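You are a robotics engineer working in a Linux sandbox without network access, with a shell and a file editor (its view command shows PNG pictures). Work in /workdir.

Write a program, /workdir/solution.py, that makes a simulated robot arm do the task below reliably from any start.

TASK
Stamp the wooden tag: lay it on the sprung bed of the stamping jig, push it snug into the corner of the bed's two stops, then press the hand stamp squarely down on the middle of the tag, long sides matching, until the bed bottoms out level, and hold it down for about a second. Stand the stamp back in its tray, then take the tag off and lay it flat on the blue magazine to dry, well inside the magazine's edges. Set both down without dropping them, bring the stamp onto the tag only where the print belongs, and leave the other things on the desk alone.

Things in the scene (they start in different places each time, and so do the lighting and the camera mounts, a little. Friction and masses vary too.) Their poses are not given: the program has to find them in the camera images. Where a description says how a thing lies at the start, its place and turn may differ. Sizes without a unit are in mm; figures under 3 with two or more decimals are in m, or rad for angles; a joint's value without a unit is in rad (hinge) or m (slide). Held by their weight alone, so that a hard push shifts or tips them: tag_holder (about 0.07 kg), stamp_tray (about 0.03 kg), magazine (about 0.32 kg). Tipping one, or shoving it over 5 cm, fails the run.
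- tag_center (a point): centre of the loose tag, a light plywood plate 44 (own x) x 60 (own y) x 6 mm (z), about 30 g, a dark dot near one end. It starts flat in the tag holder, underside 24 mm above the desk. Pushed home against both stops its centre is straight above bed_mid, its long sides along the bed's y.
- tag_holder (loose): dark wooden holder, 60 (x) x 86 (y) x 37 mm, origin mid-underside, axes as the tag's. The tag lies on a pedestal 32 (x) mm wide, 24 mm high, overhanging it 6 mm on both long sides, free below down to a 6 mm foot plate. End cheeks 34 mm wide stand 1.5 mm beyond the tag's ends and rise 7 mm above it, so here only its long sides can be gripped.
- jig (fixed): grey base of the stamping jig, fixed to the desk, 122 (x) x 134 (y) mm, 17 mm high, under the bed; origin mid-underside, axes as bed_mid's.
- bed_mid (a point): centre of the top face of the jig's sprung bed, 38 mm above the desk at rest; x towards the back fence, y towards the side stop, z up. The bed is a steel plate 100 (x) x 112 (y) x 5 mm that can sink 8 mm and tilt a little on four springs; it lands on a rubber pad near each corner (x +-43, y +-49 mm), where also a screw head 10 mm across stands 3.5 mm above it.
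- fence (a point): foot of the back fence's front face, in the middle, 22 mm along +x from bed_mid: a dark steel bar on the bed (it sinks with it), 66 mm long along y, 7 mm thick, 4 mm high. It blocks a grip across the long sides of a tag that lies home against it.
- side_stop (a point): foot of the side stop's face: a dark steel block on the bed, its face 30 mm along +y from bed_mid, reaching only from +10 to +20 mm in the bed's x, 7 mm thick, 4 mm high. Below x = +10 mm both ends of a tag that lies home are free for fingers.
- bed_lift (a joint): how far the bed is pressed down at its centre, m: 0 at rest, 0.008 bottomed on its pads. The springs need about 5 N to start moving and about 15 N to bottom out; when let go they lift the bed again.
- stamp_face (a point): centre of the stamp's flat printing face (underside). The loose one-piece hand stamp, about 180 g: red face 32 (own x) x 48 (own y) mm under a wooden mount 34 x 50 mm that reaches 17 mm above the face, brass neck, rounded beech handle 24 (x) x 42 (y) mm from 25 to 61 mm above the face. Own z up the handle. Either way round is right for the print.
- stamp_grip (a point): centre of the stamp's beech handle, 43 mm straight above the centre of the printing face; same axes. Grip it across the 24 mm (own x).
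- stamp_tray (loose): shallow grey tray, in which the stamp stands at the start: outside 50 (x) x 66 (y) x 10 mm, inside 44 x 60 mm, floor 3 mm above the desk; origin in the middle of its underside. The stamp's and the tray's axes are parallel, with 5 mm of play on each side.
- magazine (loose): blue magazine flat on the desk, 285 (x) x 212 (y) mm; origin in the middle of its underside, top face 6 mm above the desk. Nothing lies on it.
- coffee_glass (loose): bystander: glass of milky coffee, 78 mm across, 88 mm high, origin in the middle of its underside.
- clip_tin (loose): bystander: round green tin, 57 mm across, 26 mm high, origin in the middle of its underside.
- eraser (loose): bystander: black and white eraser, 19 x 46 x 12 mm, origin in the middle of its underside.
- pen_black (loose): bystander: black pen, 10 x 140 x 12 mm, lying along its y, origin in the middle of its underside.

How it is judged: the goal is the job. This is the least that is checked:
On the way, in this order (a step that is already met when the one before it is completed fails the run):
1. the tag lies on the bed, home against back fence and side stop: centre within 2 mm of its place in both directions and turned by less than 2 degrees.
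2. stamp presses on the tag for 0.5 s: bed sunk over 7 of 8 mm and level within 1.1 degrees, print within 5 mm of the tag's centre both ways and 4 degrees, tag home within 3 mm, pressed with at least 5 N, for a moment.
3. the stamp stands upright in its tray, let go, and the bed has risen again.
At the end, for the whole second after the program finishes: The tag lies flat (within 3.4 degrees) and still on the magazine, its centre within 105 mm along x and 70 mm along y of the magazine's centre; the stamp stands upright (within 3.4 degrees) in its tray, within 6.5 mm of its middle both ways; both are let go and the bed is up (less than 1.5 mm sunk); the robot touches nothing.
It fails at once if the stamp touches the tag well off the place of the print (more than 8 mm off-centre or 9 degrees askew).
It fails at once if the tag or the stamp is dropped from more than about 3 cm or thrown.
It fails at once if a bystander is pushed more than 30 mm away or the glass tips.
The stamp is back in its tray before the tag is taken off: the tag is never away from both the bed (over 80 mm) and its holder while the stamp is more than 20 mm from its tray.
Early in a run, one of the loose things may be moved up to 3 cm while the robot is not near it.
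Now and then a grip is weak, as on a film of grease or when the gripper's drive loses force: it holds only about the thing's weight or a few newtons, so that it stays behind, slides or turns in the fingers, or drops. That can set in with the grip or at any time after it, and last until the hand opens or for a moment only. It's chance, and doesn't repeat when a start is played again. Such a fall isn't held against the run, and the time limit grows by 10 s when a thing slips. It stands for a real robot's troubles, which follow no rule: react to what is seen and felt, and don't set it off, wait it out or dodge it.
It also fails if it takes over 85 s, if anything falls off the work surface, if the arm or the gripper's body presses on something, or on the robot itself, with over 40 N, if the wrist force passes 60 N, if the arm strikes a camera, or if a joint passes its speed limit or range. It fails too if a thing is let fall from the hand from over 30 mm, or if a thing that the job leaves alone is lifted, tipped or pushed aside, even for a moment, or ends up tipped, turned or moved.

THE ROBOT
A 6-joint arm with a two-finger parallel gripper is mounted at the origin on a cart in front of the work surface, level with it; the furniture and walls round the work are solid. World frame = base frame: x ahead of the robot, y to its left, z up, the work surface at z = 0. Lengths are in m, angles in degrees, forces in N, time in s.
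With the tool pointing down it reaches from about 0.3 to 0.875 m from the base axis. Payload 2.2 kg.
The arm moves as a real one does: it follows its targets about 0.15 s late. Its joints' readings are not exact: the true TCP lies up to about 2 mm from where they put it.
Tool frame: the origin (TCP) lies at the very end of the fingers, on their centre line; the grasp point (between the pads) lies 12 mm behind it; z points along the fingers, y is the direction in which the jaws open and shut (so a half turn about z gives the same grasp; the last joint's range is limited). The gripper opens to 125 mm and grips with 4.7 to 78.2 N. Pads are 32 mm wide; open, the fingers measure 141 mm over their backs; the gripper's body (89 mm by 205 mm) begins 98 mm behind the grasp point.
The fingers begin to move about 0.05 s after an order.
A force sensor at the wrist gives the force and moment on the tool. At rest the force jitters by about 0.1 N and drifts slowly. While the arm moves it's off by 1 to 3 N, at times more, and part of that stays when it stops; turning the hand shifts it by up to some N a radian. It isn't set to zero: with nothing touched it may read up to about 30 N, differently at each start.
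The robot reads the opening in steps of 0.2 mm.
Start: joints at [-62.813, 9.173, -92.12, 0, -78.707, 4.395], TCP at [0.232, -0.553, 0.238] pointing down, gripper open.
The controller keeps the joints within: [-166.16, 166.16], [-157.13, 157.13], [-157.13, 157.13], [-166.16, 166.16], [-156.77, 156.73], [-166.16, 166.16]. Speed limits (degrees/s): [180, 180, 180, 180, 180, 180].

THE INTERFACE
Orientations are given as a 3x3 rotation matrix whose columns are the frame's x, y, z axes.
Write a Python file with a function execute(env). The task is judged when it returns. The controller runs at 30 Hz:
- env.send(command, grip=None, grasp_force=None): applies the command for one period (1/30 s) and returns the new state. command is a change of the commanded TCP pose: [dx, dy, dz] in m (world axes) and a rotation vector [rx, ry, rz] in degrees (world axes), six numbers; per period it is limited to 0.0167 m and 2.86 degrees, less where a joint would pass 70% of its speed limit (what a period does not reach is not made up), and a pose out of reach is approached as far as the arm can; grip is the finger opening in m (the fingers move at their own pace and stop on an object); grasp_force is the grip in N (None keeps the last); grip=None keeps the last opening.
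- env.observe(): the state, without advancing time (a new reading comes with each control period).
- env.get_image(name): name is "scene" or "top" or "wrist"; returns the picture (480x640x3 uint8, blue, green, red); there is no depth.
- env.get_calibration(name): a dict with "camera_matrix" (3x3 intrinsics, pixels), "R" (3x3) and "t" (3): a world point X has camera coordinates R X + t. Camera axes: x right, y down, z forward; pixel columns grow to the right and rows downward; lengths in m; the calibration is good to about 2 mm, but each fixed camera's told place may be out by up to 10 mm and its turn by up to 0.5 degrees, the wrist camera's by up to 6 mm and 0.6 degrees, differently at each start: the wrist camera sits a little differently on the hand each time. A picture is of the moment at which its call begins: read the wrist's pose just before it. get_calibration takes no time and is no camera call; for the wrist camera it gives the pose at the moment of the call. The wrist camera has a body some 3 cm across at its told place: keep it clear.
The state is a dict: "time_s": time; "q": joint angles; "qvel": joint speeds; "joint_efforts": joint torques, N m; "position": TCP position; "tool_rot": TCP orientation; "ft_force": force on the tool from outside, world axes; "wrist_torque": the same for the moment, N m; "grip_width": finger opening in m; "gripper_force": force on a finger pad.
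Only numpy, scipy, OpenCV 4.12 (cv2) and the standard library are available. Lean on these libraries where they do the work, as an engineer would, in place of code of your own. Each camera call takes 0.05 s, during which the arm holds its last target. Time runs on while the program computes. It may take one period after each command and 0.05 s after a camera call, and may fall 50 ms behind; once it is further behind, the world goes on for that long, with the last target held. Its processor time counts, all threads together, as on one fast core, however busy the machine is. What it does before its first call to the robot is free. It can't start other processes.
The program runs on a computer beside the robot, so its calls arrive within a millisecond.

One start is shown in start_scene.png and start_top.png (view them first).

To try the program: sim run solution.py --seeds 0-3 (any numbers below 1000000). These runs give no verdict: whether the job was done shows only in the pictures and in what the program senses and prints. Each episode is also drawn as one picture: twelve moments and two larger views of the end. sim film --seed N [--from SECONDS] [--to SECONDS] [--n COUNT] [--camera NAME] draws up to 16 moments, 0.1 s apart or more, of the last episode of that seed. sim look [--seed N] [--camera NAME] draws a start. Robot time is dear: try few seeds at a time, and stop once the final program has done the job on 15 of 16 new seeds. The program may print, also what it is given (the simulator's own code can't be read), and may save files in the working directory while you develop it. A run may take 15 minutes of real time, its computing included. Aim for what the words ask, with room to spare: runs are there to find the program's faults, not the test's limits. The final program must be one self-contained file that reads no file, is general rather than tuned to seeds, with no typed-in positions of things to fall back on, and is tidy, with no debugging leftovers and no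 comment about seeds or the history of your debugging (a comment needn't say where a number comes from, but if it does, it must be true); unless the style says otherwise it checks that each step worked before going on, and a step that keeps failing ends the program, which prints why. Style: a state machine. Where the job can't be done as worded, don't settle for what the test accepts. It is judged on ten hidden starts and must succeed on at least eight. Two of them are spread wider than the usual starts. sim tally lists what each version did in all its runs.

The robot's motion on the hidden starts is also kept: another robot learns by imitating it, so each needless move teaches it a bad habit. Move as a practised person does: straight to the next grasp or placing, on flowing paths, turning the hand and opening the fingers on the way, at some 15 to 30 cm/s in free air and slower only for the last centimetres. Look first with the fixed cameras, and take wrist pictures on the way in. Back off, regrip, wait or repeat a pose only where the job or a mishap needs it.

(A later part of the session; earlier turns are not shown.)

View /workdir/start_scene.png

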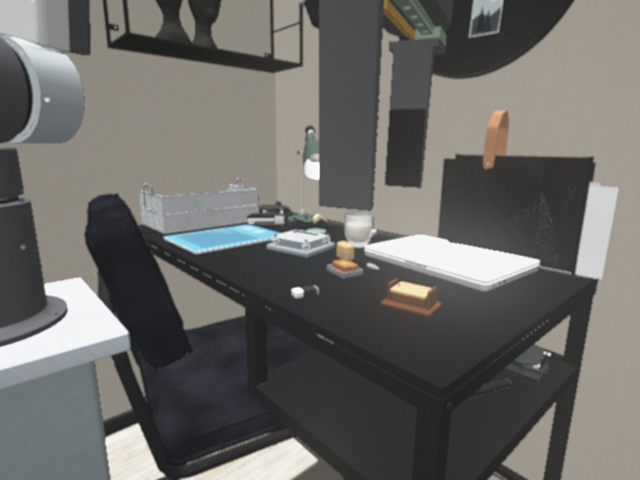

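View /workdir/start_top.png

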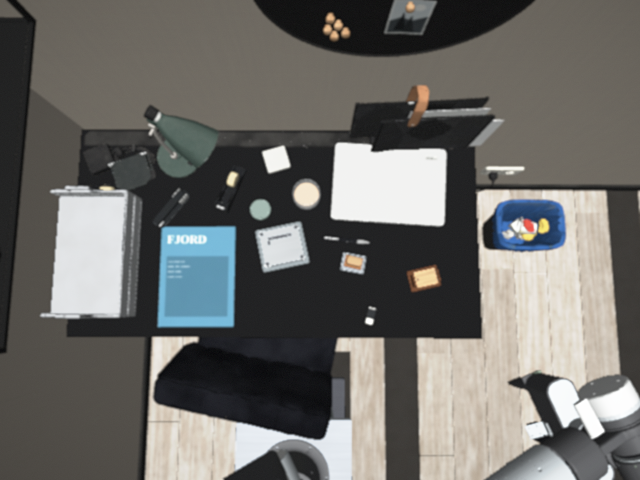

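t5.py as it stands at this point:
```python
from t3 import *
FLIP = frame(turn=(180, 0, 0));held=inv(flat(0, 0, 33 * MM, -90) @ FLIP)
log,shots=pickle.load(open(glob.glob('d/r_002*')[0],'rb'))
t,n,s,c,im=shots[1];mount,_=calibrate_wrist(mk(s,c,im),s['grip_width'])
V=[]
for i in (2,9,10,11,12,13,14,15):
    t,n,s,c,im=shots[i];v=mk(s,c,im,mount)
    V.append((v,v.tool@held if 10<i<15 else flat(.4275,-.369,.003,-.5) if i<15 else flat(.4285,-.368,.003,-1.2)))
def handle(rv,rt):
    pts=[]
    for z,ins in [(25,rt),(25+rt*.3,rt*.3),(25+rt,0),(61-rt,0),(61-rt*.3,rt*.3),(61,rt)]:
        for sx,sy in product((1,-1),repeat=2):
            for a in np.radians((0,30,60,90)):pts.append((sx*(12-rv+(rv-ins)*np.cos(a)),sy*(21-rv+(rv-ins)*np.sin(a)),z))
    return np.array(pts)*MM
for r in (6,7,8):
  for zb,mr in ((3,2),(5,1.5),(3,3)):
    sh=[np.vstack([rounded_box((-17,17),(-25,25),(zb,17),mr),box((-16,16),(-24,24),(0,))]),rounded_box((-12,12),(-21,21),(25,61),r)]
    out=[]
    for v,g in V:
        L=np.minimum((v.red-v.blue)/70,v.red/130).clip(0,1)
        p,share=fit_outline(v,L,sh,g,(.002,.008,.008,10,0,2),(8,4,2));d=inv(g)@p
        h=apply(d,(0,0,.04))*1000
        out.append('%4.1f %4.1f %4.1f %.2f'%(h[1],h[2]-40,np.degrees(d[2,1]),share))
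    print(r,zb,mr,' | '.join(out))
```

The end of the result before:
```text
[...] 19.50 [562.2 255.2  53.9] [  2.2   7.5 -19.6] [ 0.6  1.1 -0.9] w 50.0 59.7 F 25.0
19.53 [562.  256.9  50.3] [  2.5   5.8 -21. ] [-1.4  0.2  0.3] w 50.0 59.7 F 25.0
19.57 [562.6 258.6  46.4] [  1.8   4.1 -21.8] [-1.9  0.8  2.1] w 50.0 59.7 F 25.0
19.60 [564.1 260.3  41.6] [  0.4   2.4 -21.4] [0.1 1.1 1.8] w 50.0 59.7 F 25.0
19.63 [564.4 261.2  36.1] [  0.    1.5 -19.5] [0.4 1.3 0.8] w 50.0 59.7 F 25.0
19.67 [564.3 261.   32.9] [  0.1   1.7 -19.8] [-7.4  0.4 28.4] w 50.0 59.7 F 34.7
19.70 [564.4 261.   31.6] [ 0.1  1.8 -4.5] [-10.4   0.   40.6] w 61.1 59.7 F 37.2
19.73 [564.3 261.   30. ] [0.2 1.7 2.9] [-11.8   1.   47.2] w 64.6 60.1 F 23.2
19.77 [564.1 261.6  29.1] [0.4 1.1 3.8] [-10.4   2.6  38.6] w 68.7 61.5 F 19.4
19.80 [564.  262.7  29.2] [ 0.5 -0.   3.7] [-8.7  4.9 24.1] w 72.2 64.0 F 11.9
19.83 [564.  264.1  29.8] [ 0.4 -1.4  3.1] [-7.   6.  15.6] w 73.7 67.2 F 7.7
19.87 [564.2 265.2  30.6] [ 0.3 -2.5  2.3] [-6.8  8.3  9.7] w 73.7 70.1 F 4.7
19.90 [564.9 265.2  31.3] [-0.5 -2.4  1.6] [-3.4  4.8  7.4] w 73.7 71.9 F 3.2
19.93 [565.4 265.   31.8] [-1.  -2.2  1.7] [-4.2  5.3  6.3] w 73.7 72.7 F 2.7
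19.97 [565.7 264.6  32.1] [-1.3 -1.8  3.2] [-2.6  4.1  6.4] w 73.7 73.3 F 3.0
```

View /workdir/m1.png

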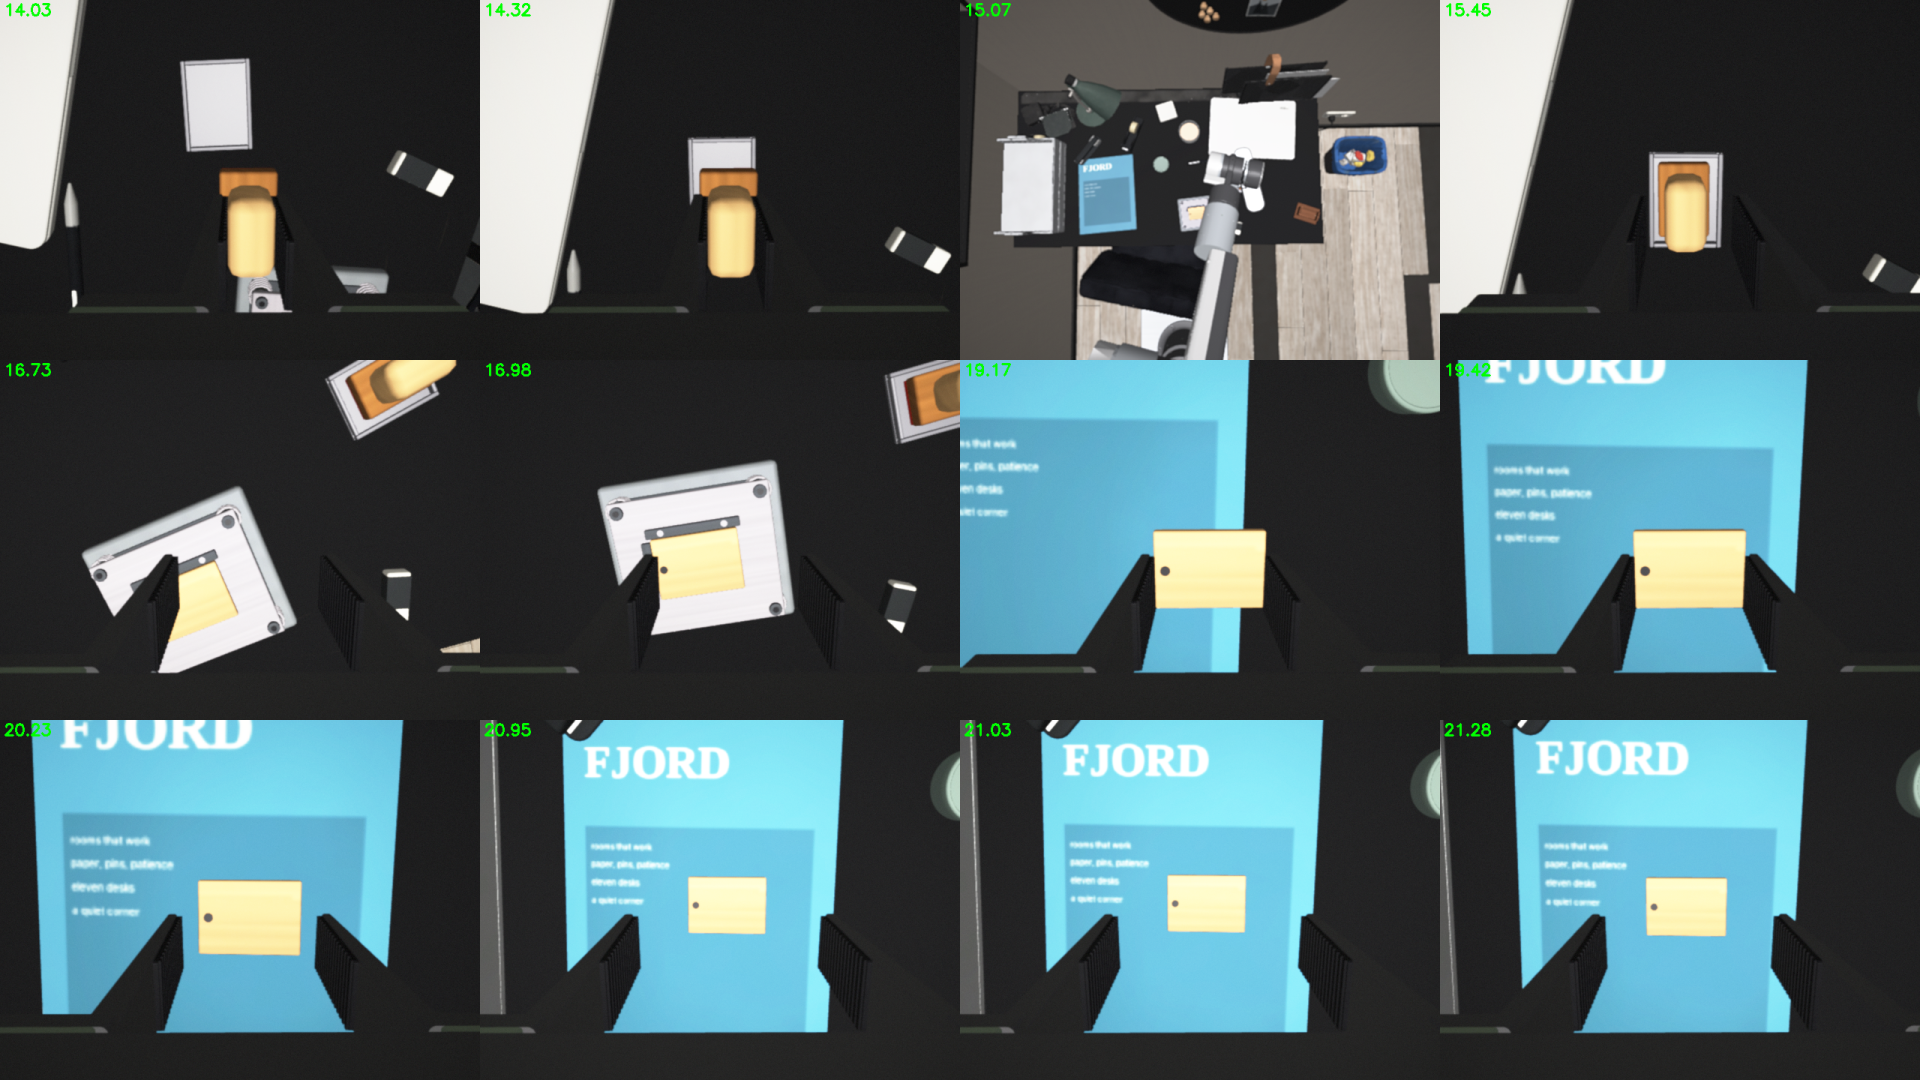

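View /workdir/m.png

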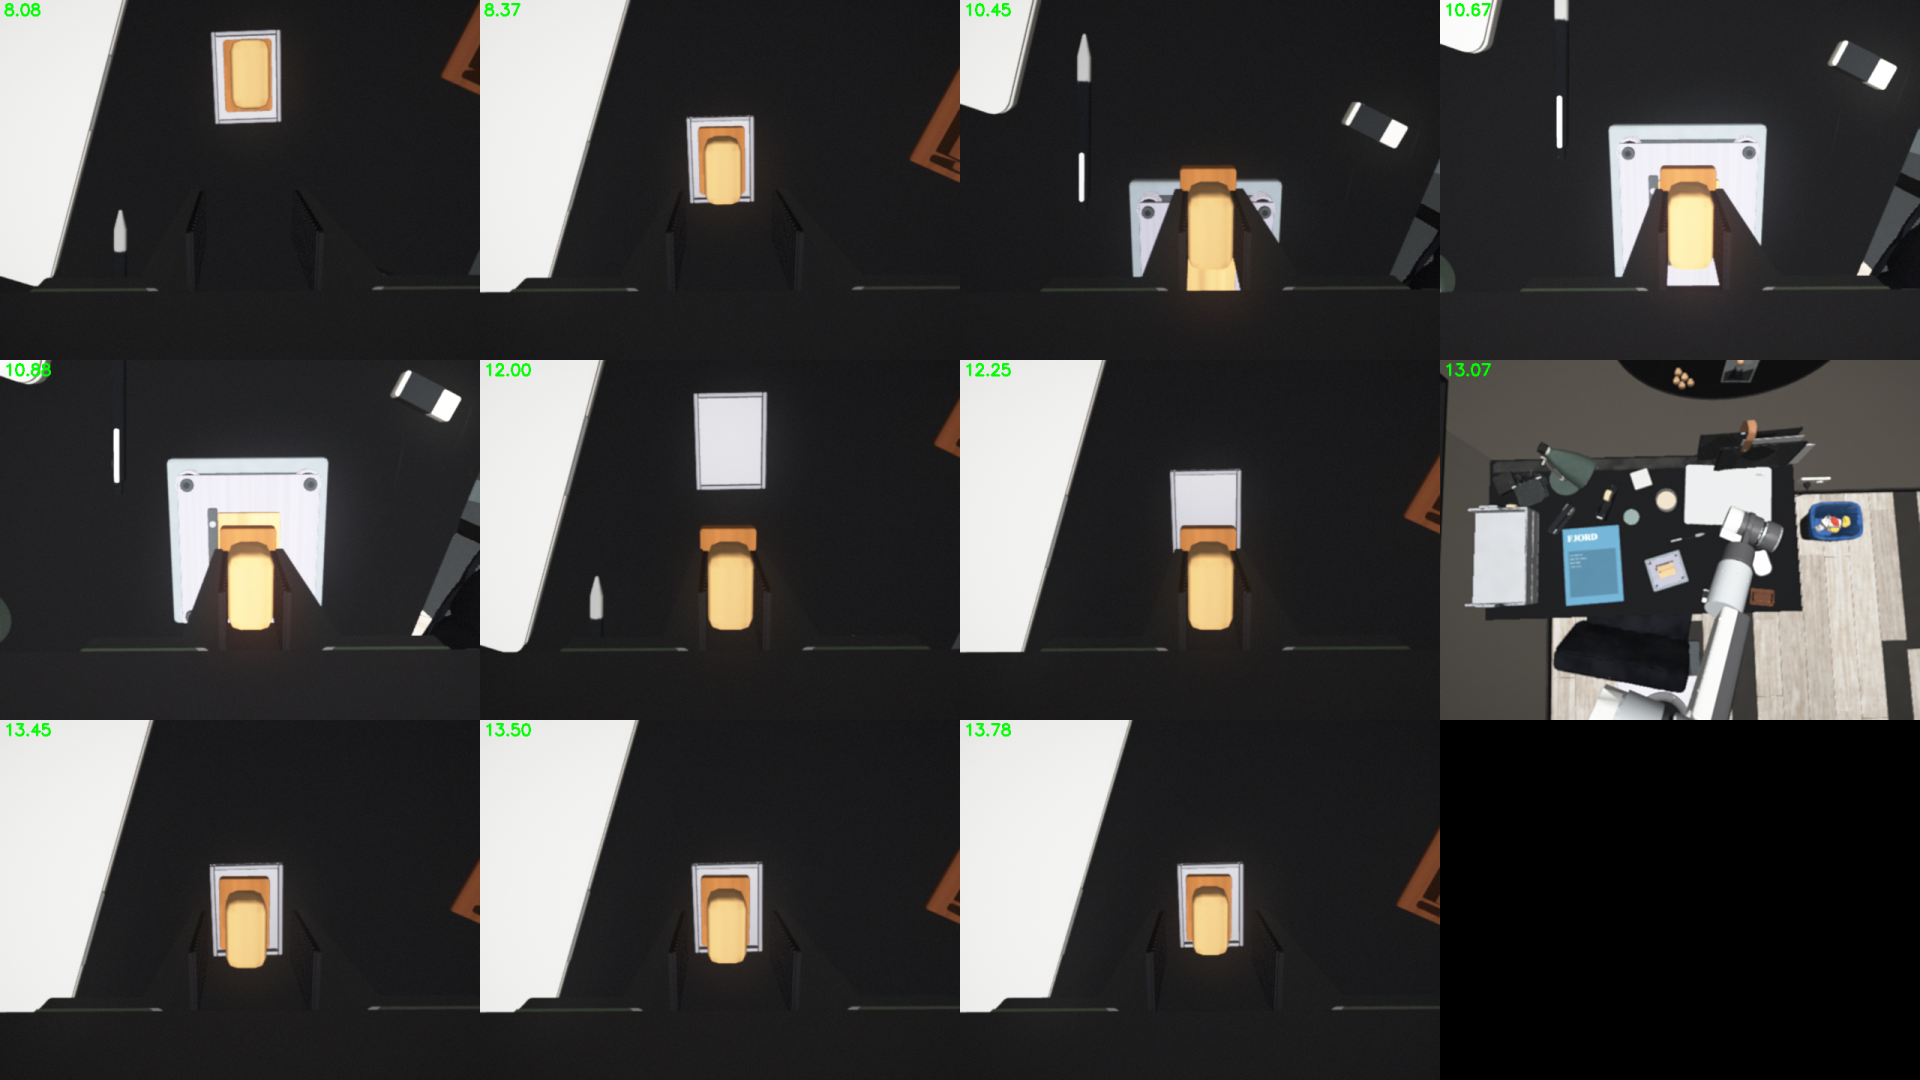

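```bash
cd /workdir; sim film --seed 3 --from 0 --to 3.5 --n 8 --camera scene; python3 - <<'E'
import pickle,glob,cv2,numpy as np
log,shots=pickle.load(open(glob.glob('d/r_006*')[0],'rb'))
tops=[s[4] for s in shots if s[1]=='top']
cv2.imwrite('m.png',np.hstack([cv2.resize(t[150:350,90:290],None,fx=4,fy=4,interpolation=cv2.INTER_CUBIC) for t in tops]))
E
ls -t pics | head -1
```

View /workdir/m.png

```text
picture: /workdir/pics/part_0_3.png
part_0_3.png
```

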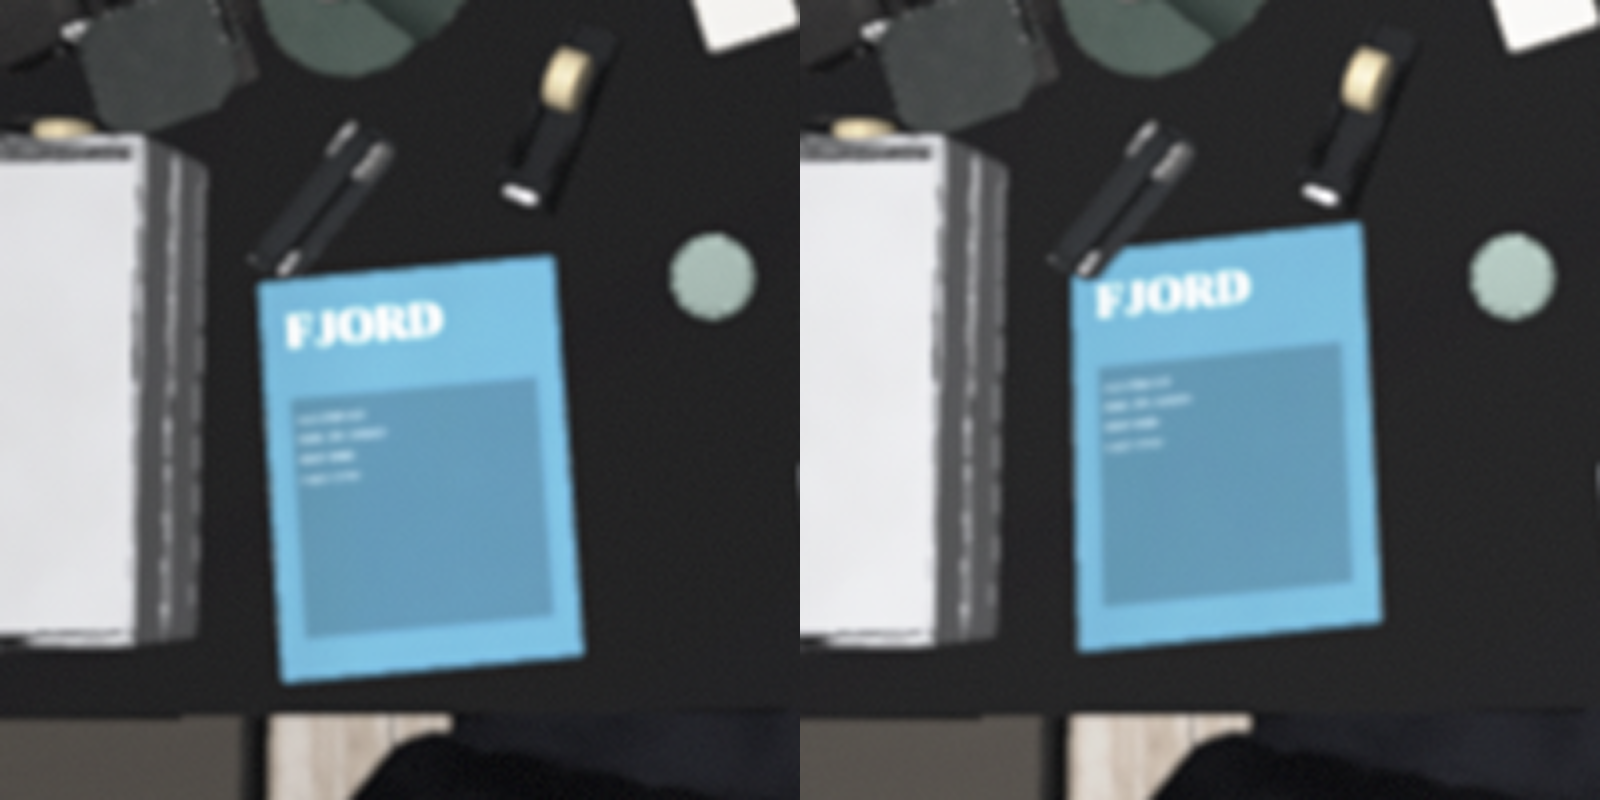

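```bash
cd /workdir; cat > lib.py <<'E'
import pickle,glob,time
exec(open('solution.py').read())
np.set_printoptions(precision=2,suppress=True,linewidth=220)
def mk(s,c,im,mount=None):
    T=rigid(s['tool_rot'],s['position'])
    v=View(im,c['camera_matrix'],inv(rigid(c['R'],c['t'])) if mount is None else T@mount);v.tool=T;v.s=s
    if mount is not None: v.hide(finger_shape(s['grip_width'])+GRIPPER_BODY,T)
    return v
def P(p): return None if p is None else np.r_[p[:3,3]*1000,yaw_of(p),tilt_of(p)].round(1).tolist()
def load(f):
    log,shots=pickle.load(open(glob.glob('d/r_%03d*'%f)[0],'rb'))
    t,n,s,c,im=shots[1];mount,_=calibrate_wrist(mk(s,c,im),s['grip_width'])
    return log,[mk(s,c,im,mount if n=='wrist' else None) for t,n,s,c,im in shots],shots
E
cat > t6.py <<'E'
from lib import *
TOP=[box((-17,17),(-25,25),(16.5,)),STAMP_BODY[1]]
for f,z,x in((2,33,-.5),(3,31.6,-.1),(4,31.3,-.2),(5,32,-1.1),(6,31.4,-.4)):
    log,V,shots=load(f);held=frame((x*MM,0,z*MM))@inv(flat(0,0,0,-90)@FLIP)
    V=[v for v,s in zip(V,shots) if s[1]=='wrist' and abs(s[2]['grip_width']-.0238)<.001][:5]
    for v in V:
        g=v.tool@held;q=v.project(apply(g,(0,.025,.017))).round().astype(int)
        out=[]
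        w=v.red-v.blue
        for sh,L in((STAMP_BODY,np.minimum(w/70,v.red/130).clip(0,1)),(STAMP_BODY,(w/(v.red+v.blue+20)/.3).clip(0,1)),(TOP,(np.minimum(v.red/inner_level(v,v.red,TOP,g,30),w/70)).clip(.5,1))):
            p,share=fit_outline(v,L,sh,g,IN_THE_PADS,(8,4,2));d=inv(g)@p
            out.append('%4.1f %4.1f %4.1f %.2f'%(d[1,3]*1e3,d[2,3]*1e3,np.degrees(d[2,1]),share))
        print(f,' | '.join(out),[tuple(v.image[q[1]+k,q[0],[2,0]].tolist()) for k in(4,0,-2,-4,-8)])
E
python3 t6.py
```

```text
2  0.1  0.3 -0.2 0.85 | -0.3  0.8 -0.2 1.00 | -0.5 -5.1 -4.6 0.80 [(255, 184), (255, 184), (255, 187), (255, 182), (255, 183)]
2  1.0 -1.9 -0.5 0.98 |  1.5 -3.9 -1.0 0.98 | -0.3 -3.8 -3.4 0.96 [(255, 181), (255, 181), (255, 183), (255, 184), (255, 181)]
2 -0.6  3.0  0.4 1.00 | -1.0  4.2  0.6 1.00 | -1.0 -5.2 -5.5 0.98 [(255, 205), (255, 205), (255, 204), (255, 202), (255, 204)]
2  0.2  0.9 -0.1 0.98 |  0.3  0.9 -0.0 0.98 | -0.8 -4.2 -4.4 1.00 [(255, 199), (255, 198), (255, 199), (255, 200), (255, 199)]
3 -0.5 -1.8 -1.6 0.85 | -0.7 -2.0 -2.0 0.86 | -1.9 -3.6 -4.6 0.81 [(255, 244), (255, 243), (255, 243), (255, 243), (255, 244)]
3  0.3 -3.3 -0.9 0.96 |  0.5 -4.5 -1.3 0.98 | -1.0 -4.6 -3.1 0.96 [(255, 220), (255, 220), (255, 220), (255, 219), (255, 220)]
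3 -0.9  0.8 -0.4 1.00 | -1.6  3.9  0.5 0.98 | -1.5 -6.7 -5.6 0.92 [(253, 184), (253, 184), (253, 184), (253, 185), (253, 184)]
3 -0.5 -0.9 -0.9 1.00 | -0.3 -0.3 -0.5 1.00 | -1.3 -4.9 -4.1 0.96 [(253, 184), (253, 182), (253, 182), (253, 185), (253, 184)]
4 -0.2  0.3 -0.6 0.90 | -0.4  0.7 -0.6 0.82 | -0.1 -5.1 -4.4 0.83 [(255, 184), (255, 185), (255, 187), (255, 186), (255, 184)]
4  0.9 -2.8 -1.1 0.96 |  1.3 -4.0 -1.3 0.96 |  0.6 -4.9 -2.7 0.96 [(254, 173), (254, 175), (254, 175), (254, 176), (254, 175)]
4 -0.6  2.4  0.4 1.00 | -1.3  4.9  1.3 0.96 | -0.2 -4.8 -3.8 0.93 [(255, 200), (255, 201), (255, 201), (255, 201), (255, 201)]
4  0.0  0.4 -0.6 1.00 |  0.3  0.4 -0.5 1.00 | -0.8 -4.8 -5.3 0.98 [(255, 201), (255, 205), (255, 203), (255, 204), (255, 205)]
5 -0.6 -0.5 -4.7 0.66 | -0.7  1.2 -0.2 0.89 |  1.7 -3.9  2.4 0.66 [(245, 143), (245, 143), (245, 144), (245, 145), (245, 144)]
5  0.4 -0.7  0.1 0.91 |  0.8 -2.7 -0.4 1.00 | -0.1  1.2  0.9 0.93 [(254, 179), (254, 180), (254, 177), (254, 181), (254, 179)]
5 -1.7 22.9 10.8 0.89 | -1.8  9.3  2.9 0.98 | -0.9 20.3 10.5 0.91 [(254, 178), (254, 178), (254, 176), (254, 179), (254, 179)]
5 -0.6  1.7 -0.1 1.00 | -1.3  4.6  0.7 0.98 | -0.6 -5.5 -4.3 1.00 [(244, 141), (244, 142), (244, 144), (244, 143), (244, 142)]
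5  0.3 -1.1 -0.7 0.96 |  0.6 -2.0 -1.1 0.93 | -0.5 -4.2 -3.3 0.98 [(244, 143), (244, 140), (244, 140), (244, 144), (244, 140)]
6 -0.1 -2.4 -1.9 0.92 | -0.2 -2.7 -2.2 0.98 | -0.6 -5.7 -4.6 0.89 [(255, 194), (255, 193), (255, 194), (255, 195), (255, 196)]
6  0.4 -2.5 -1.1 0.94 |  0.6 -3.0 -1.0 1.00 | -0.4 -5.3 -4.0 0.93 [(255, 190), (255, 193), (255, 194), (255, 193), (255, 191)]
6 -0.6 -0.1 -0.9 1.00 | -1.3  3.7  1.0 0.98 | -1.1 -9.2 -7.9 0.92 [(252, 163), (252, 161), (252, 161), (252, 163), (253, 164)]
6  0.0 -1.2 -1.0 1.00 | -0.1  0.6 -0.2 1.00 | -0.9 -8.5 -7.0 0.96 [(252, 159), (252, 163), (252, 160), (252, 160), (252, 164)]
```

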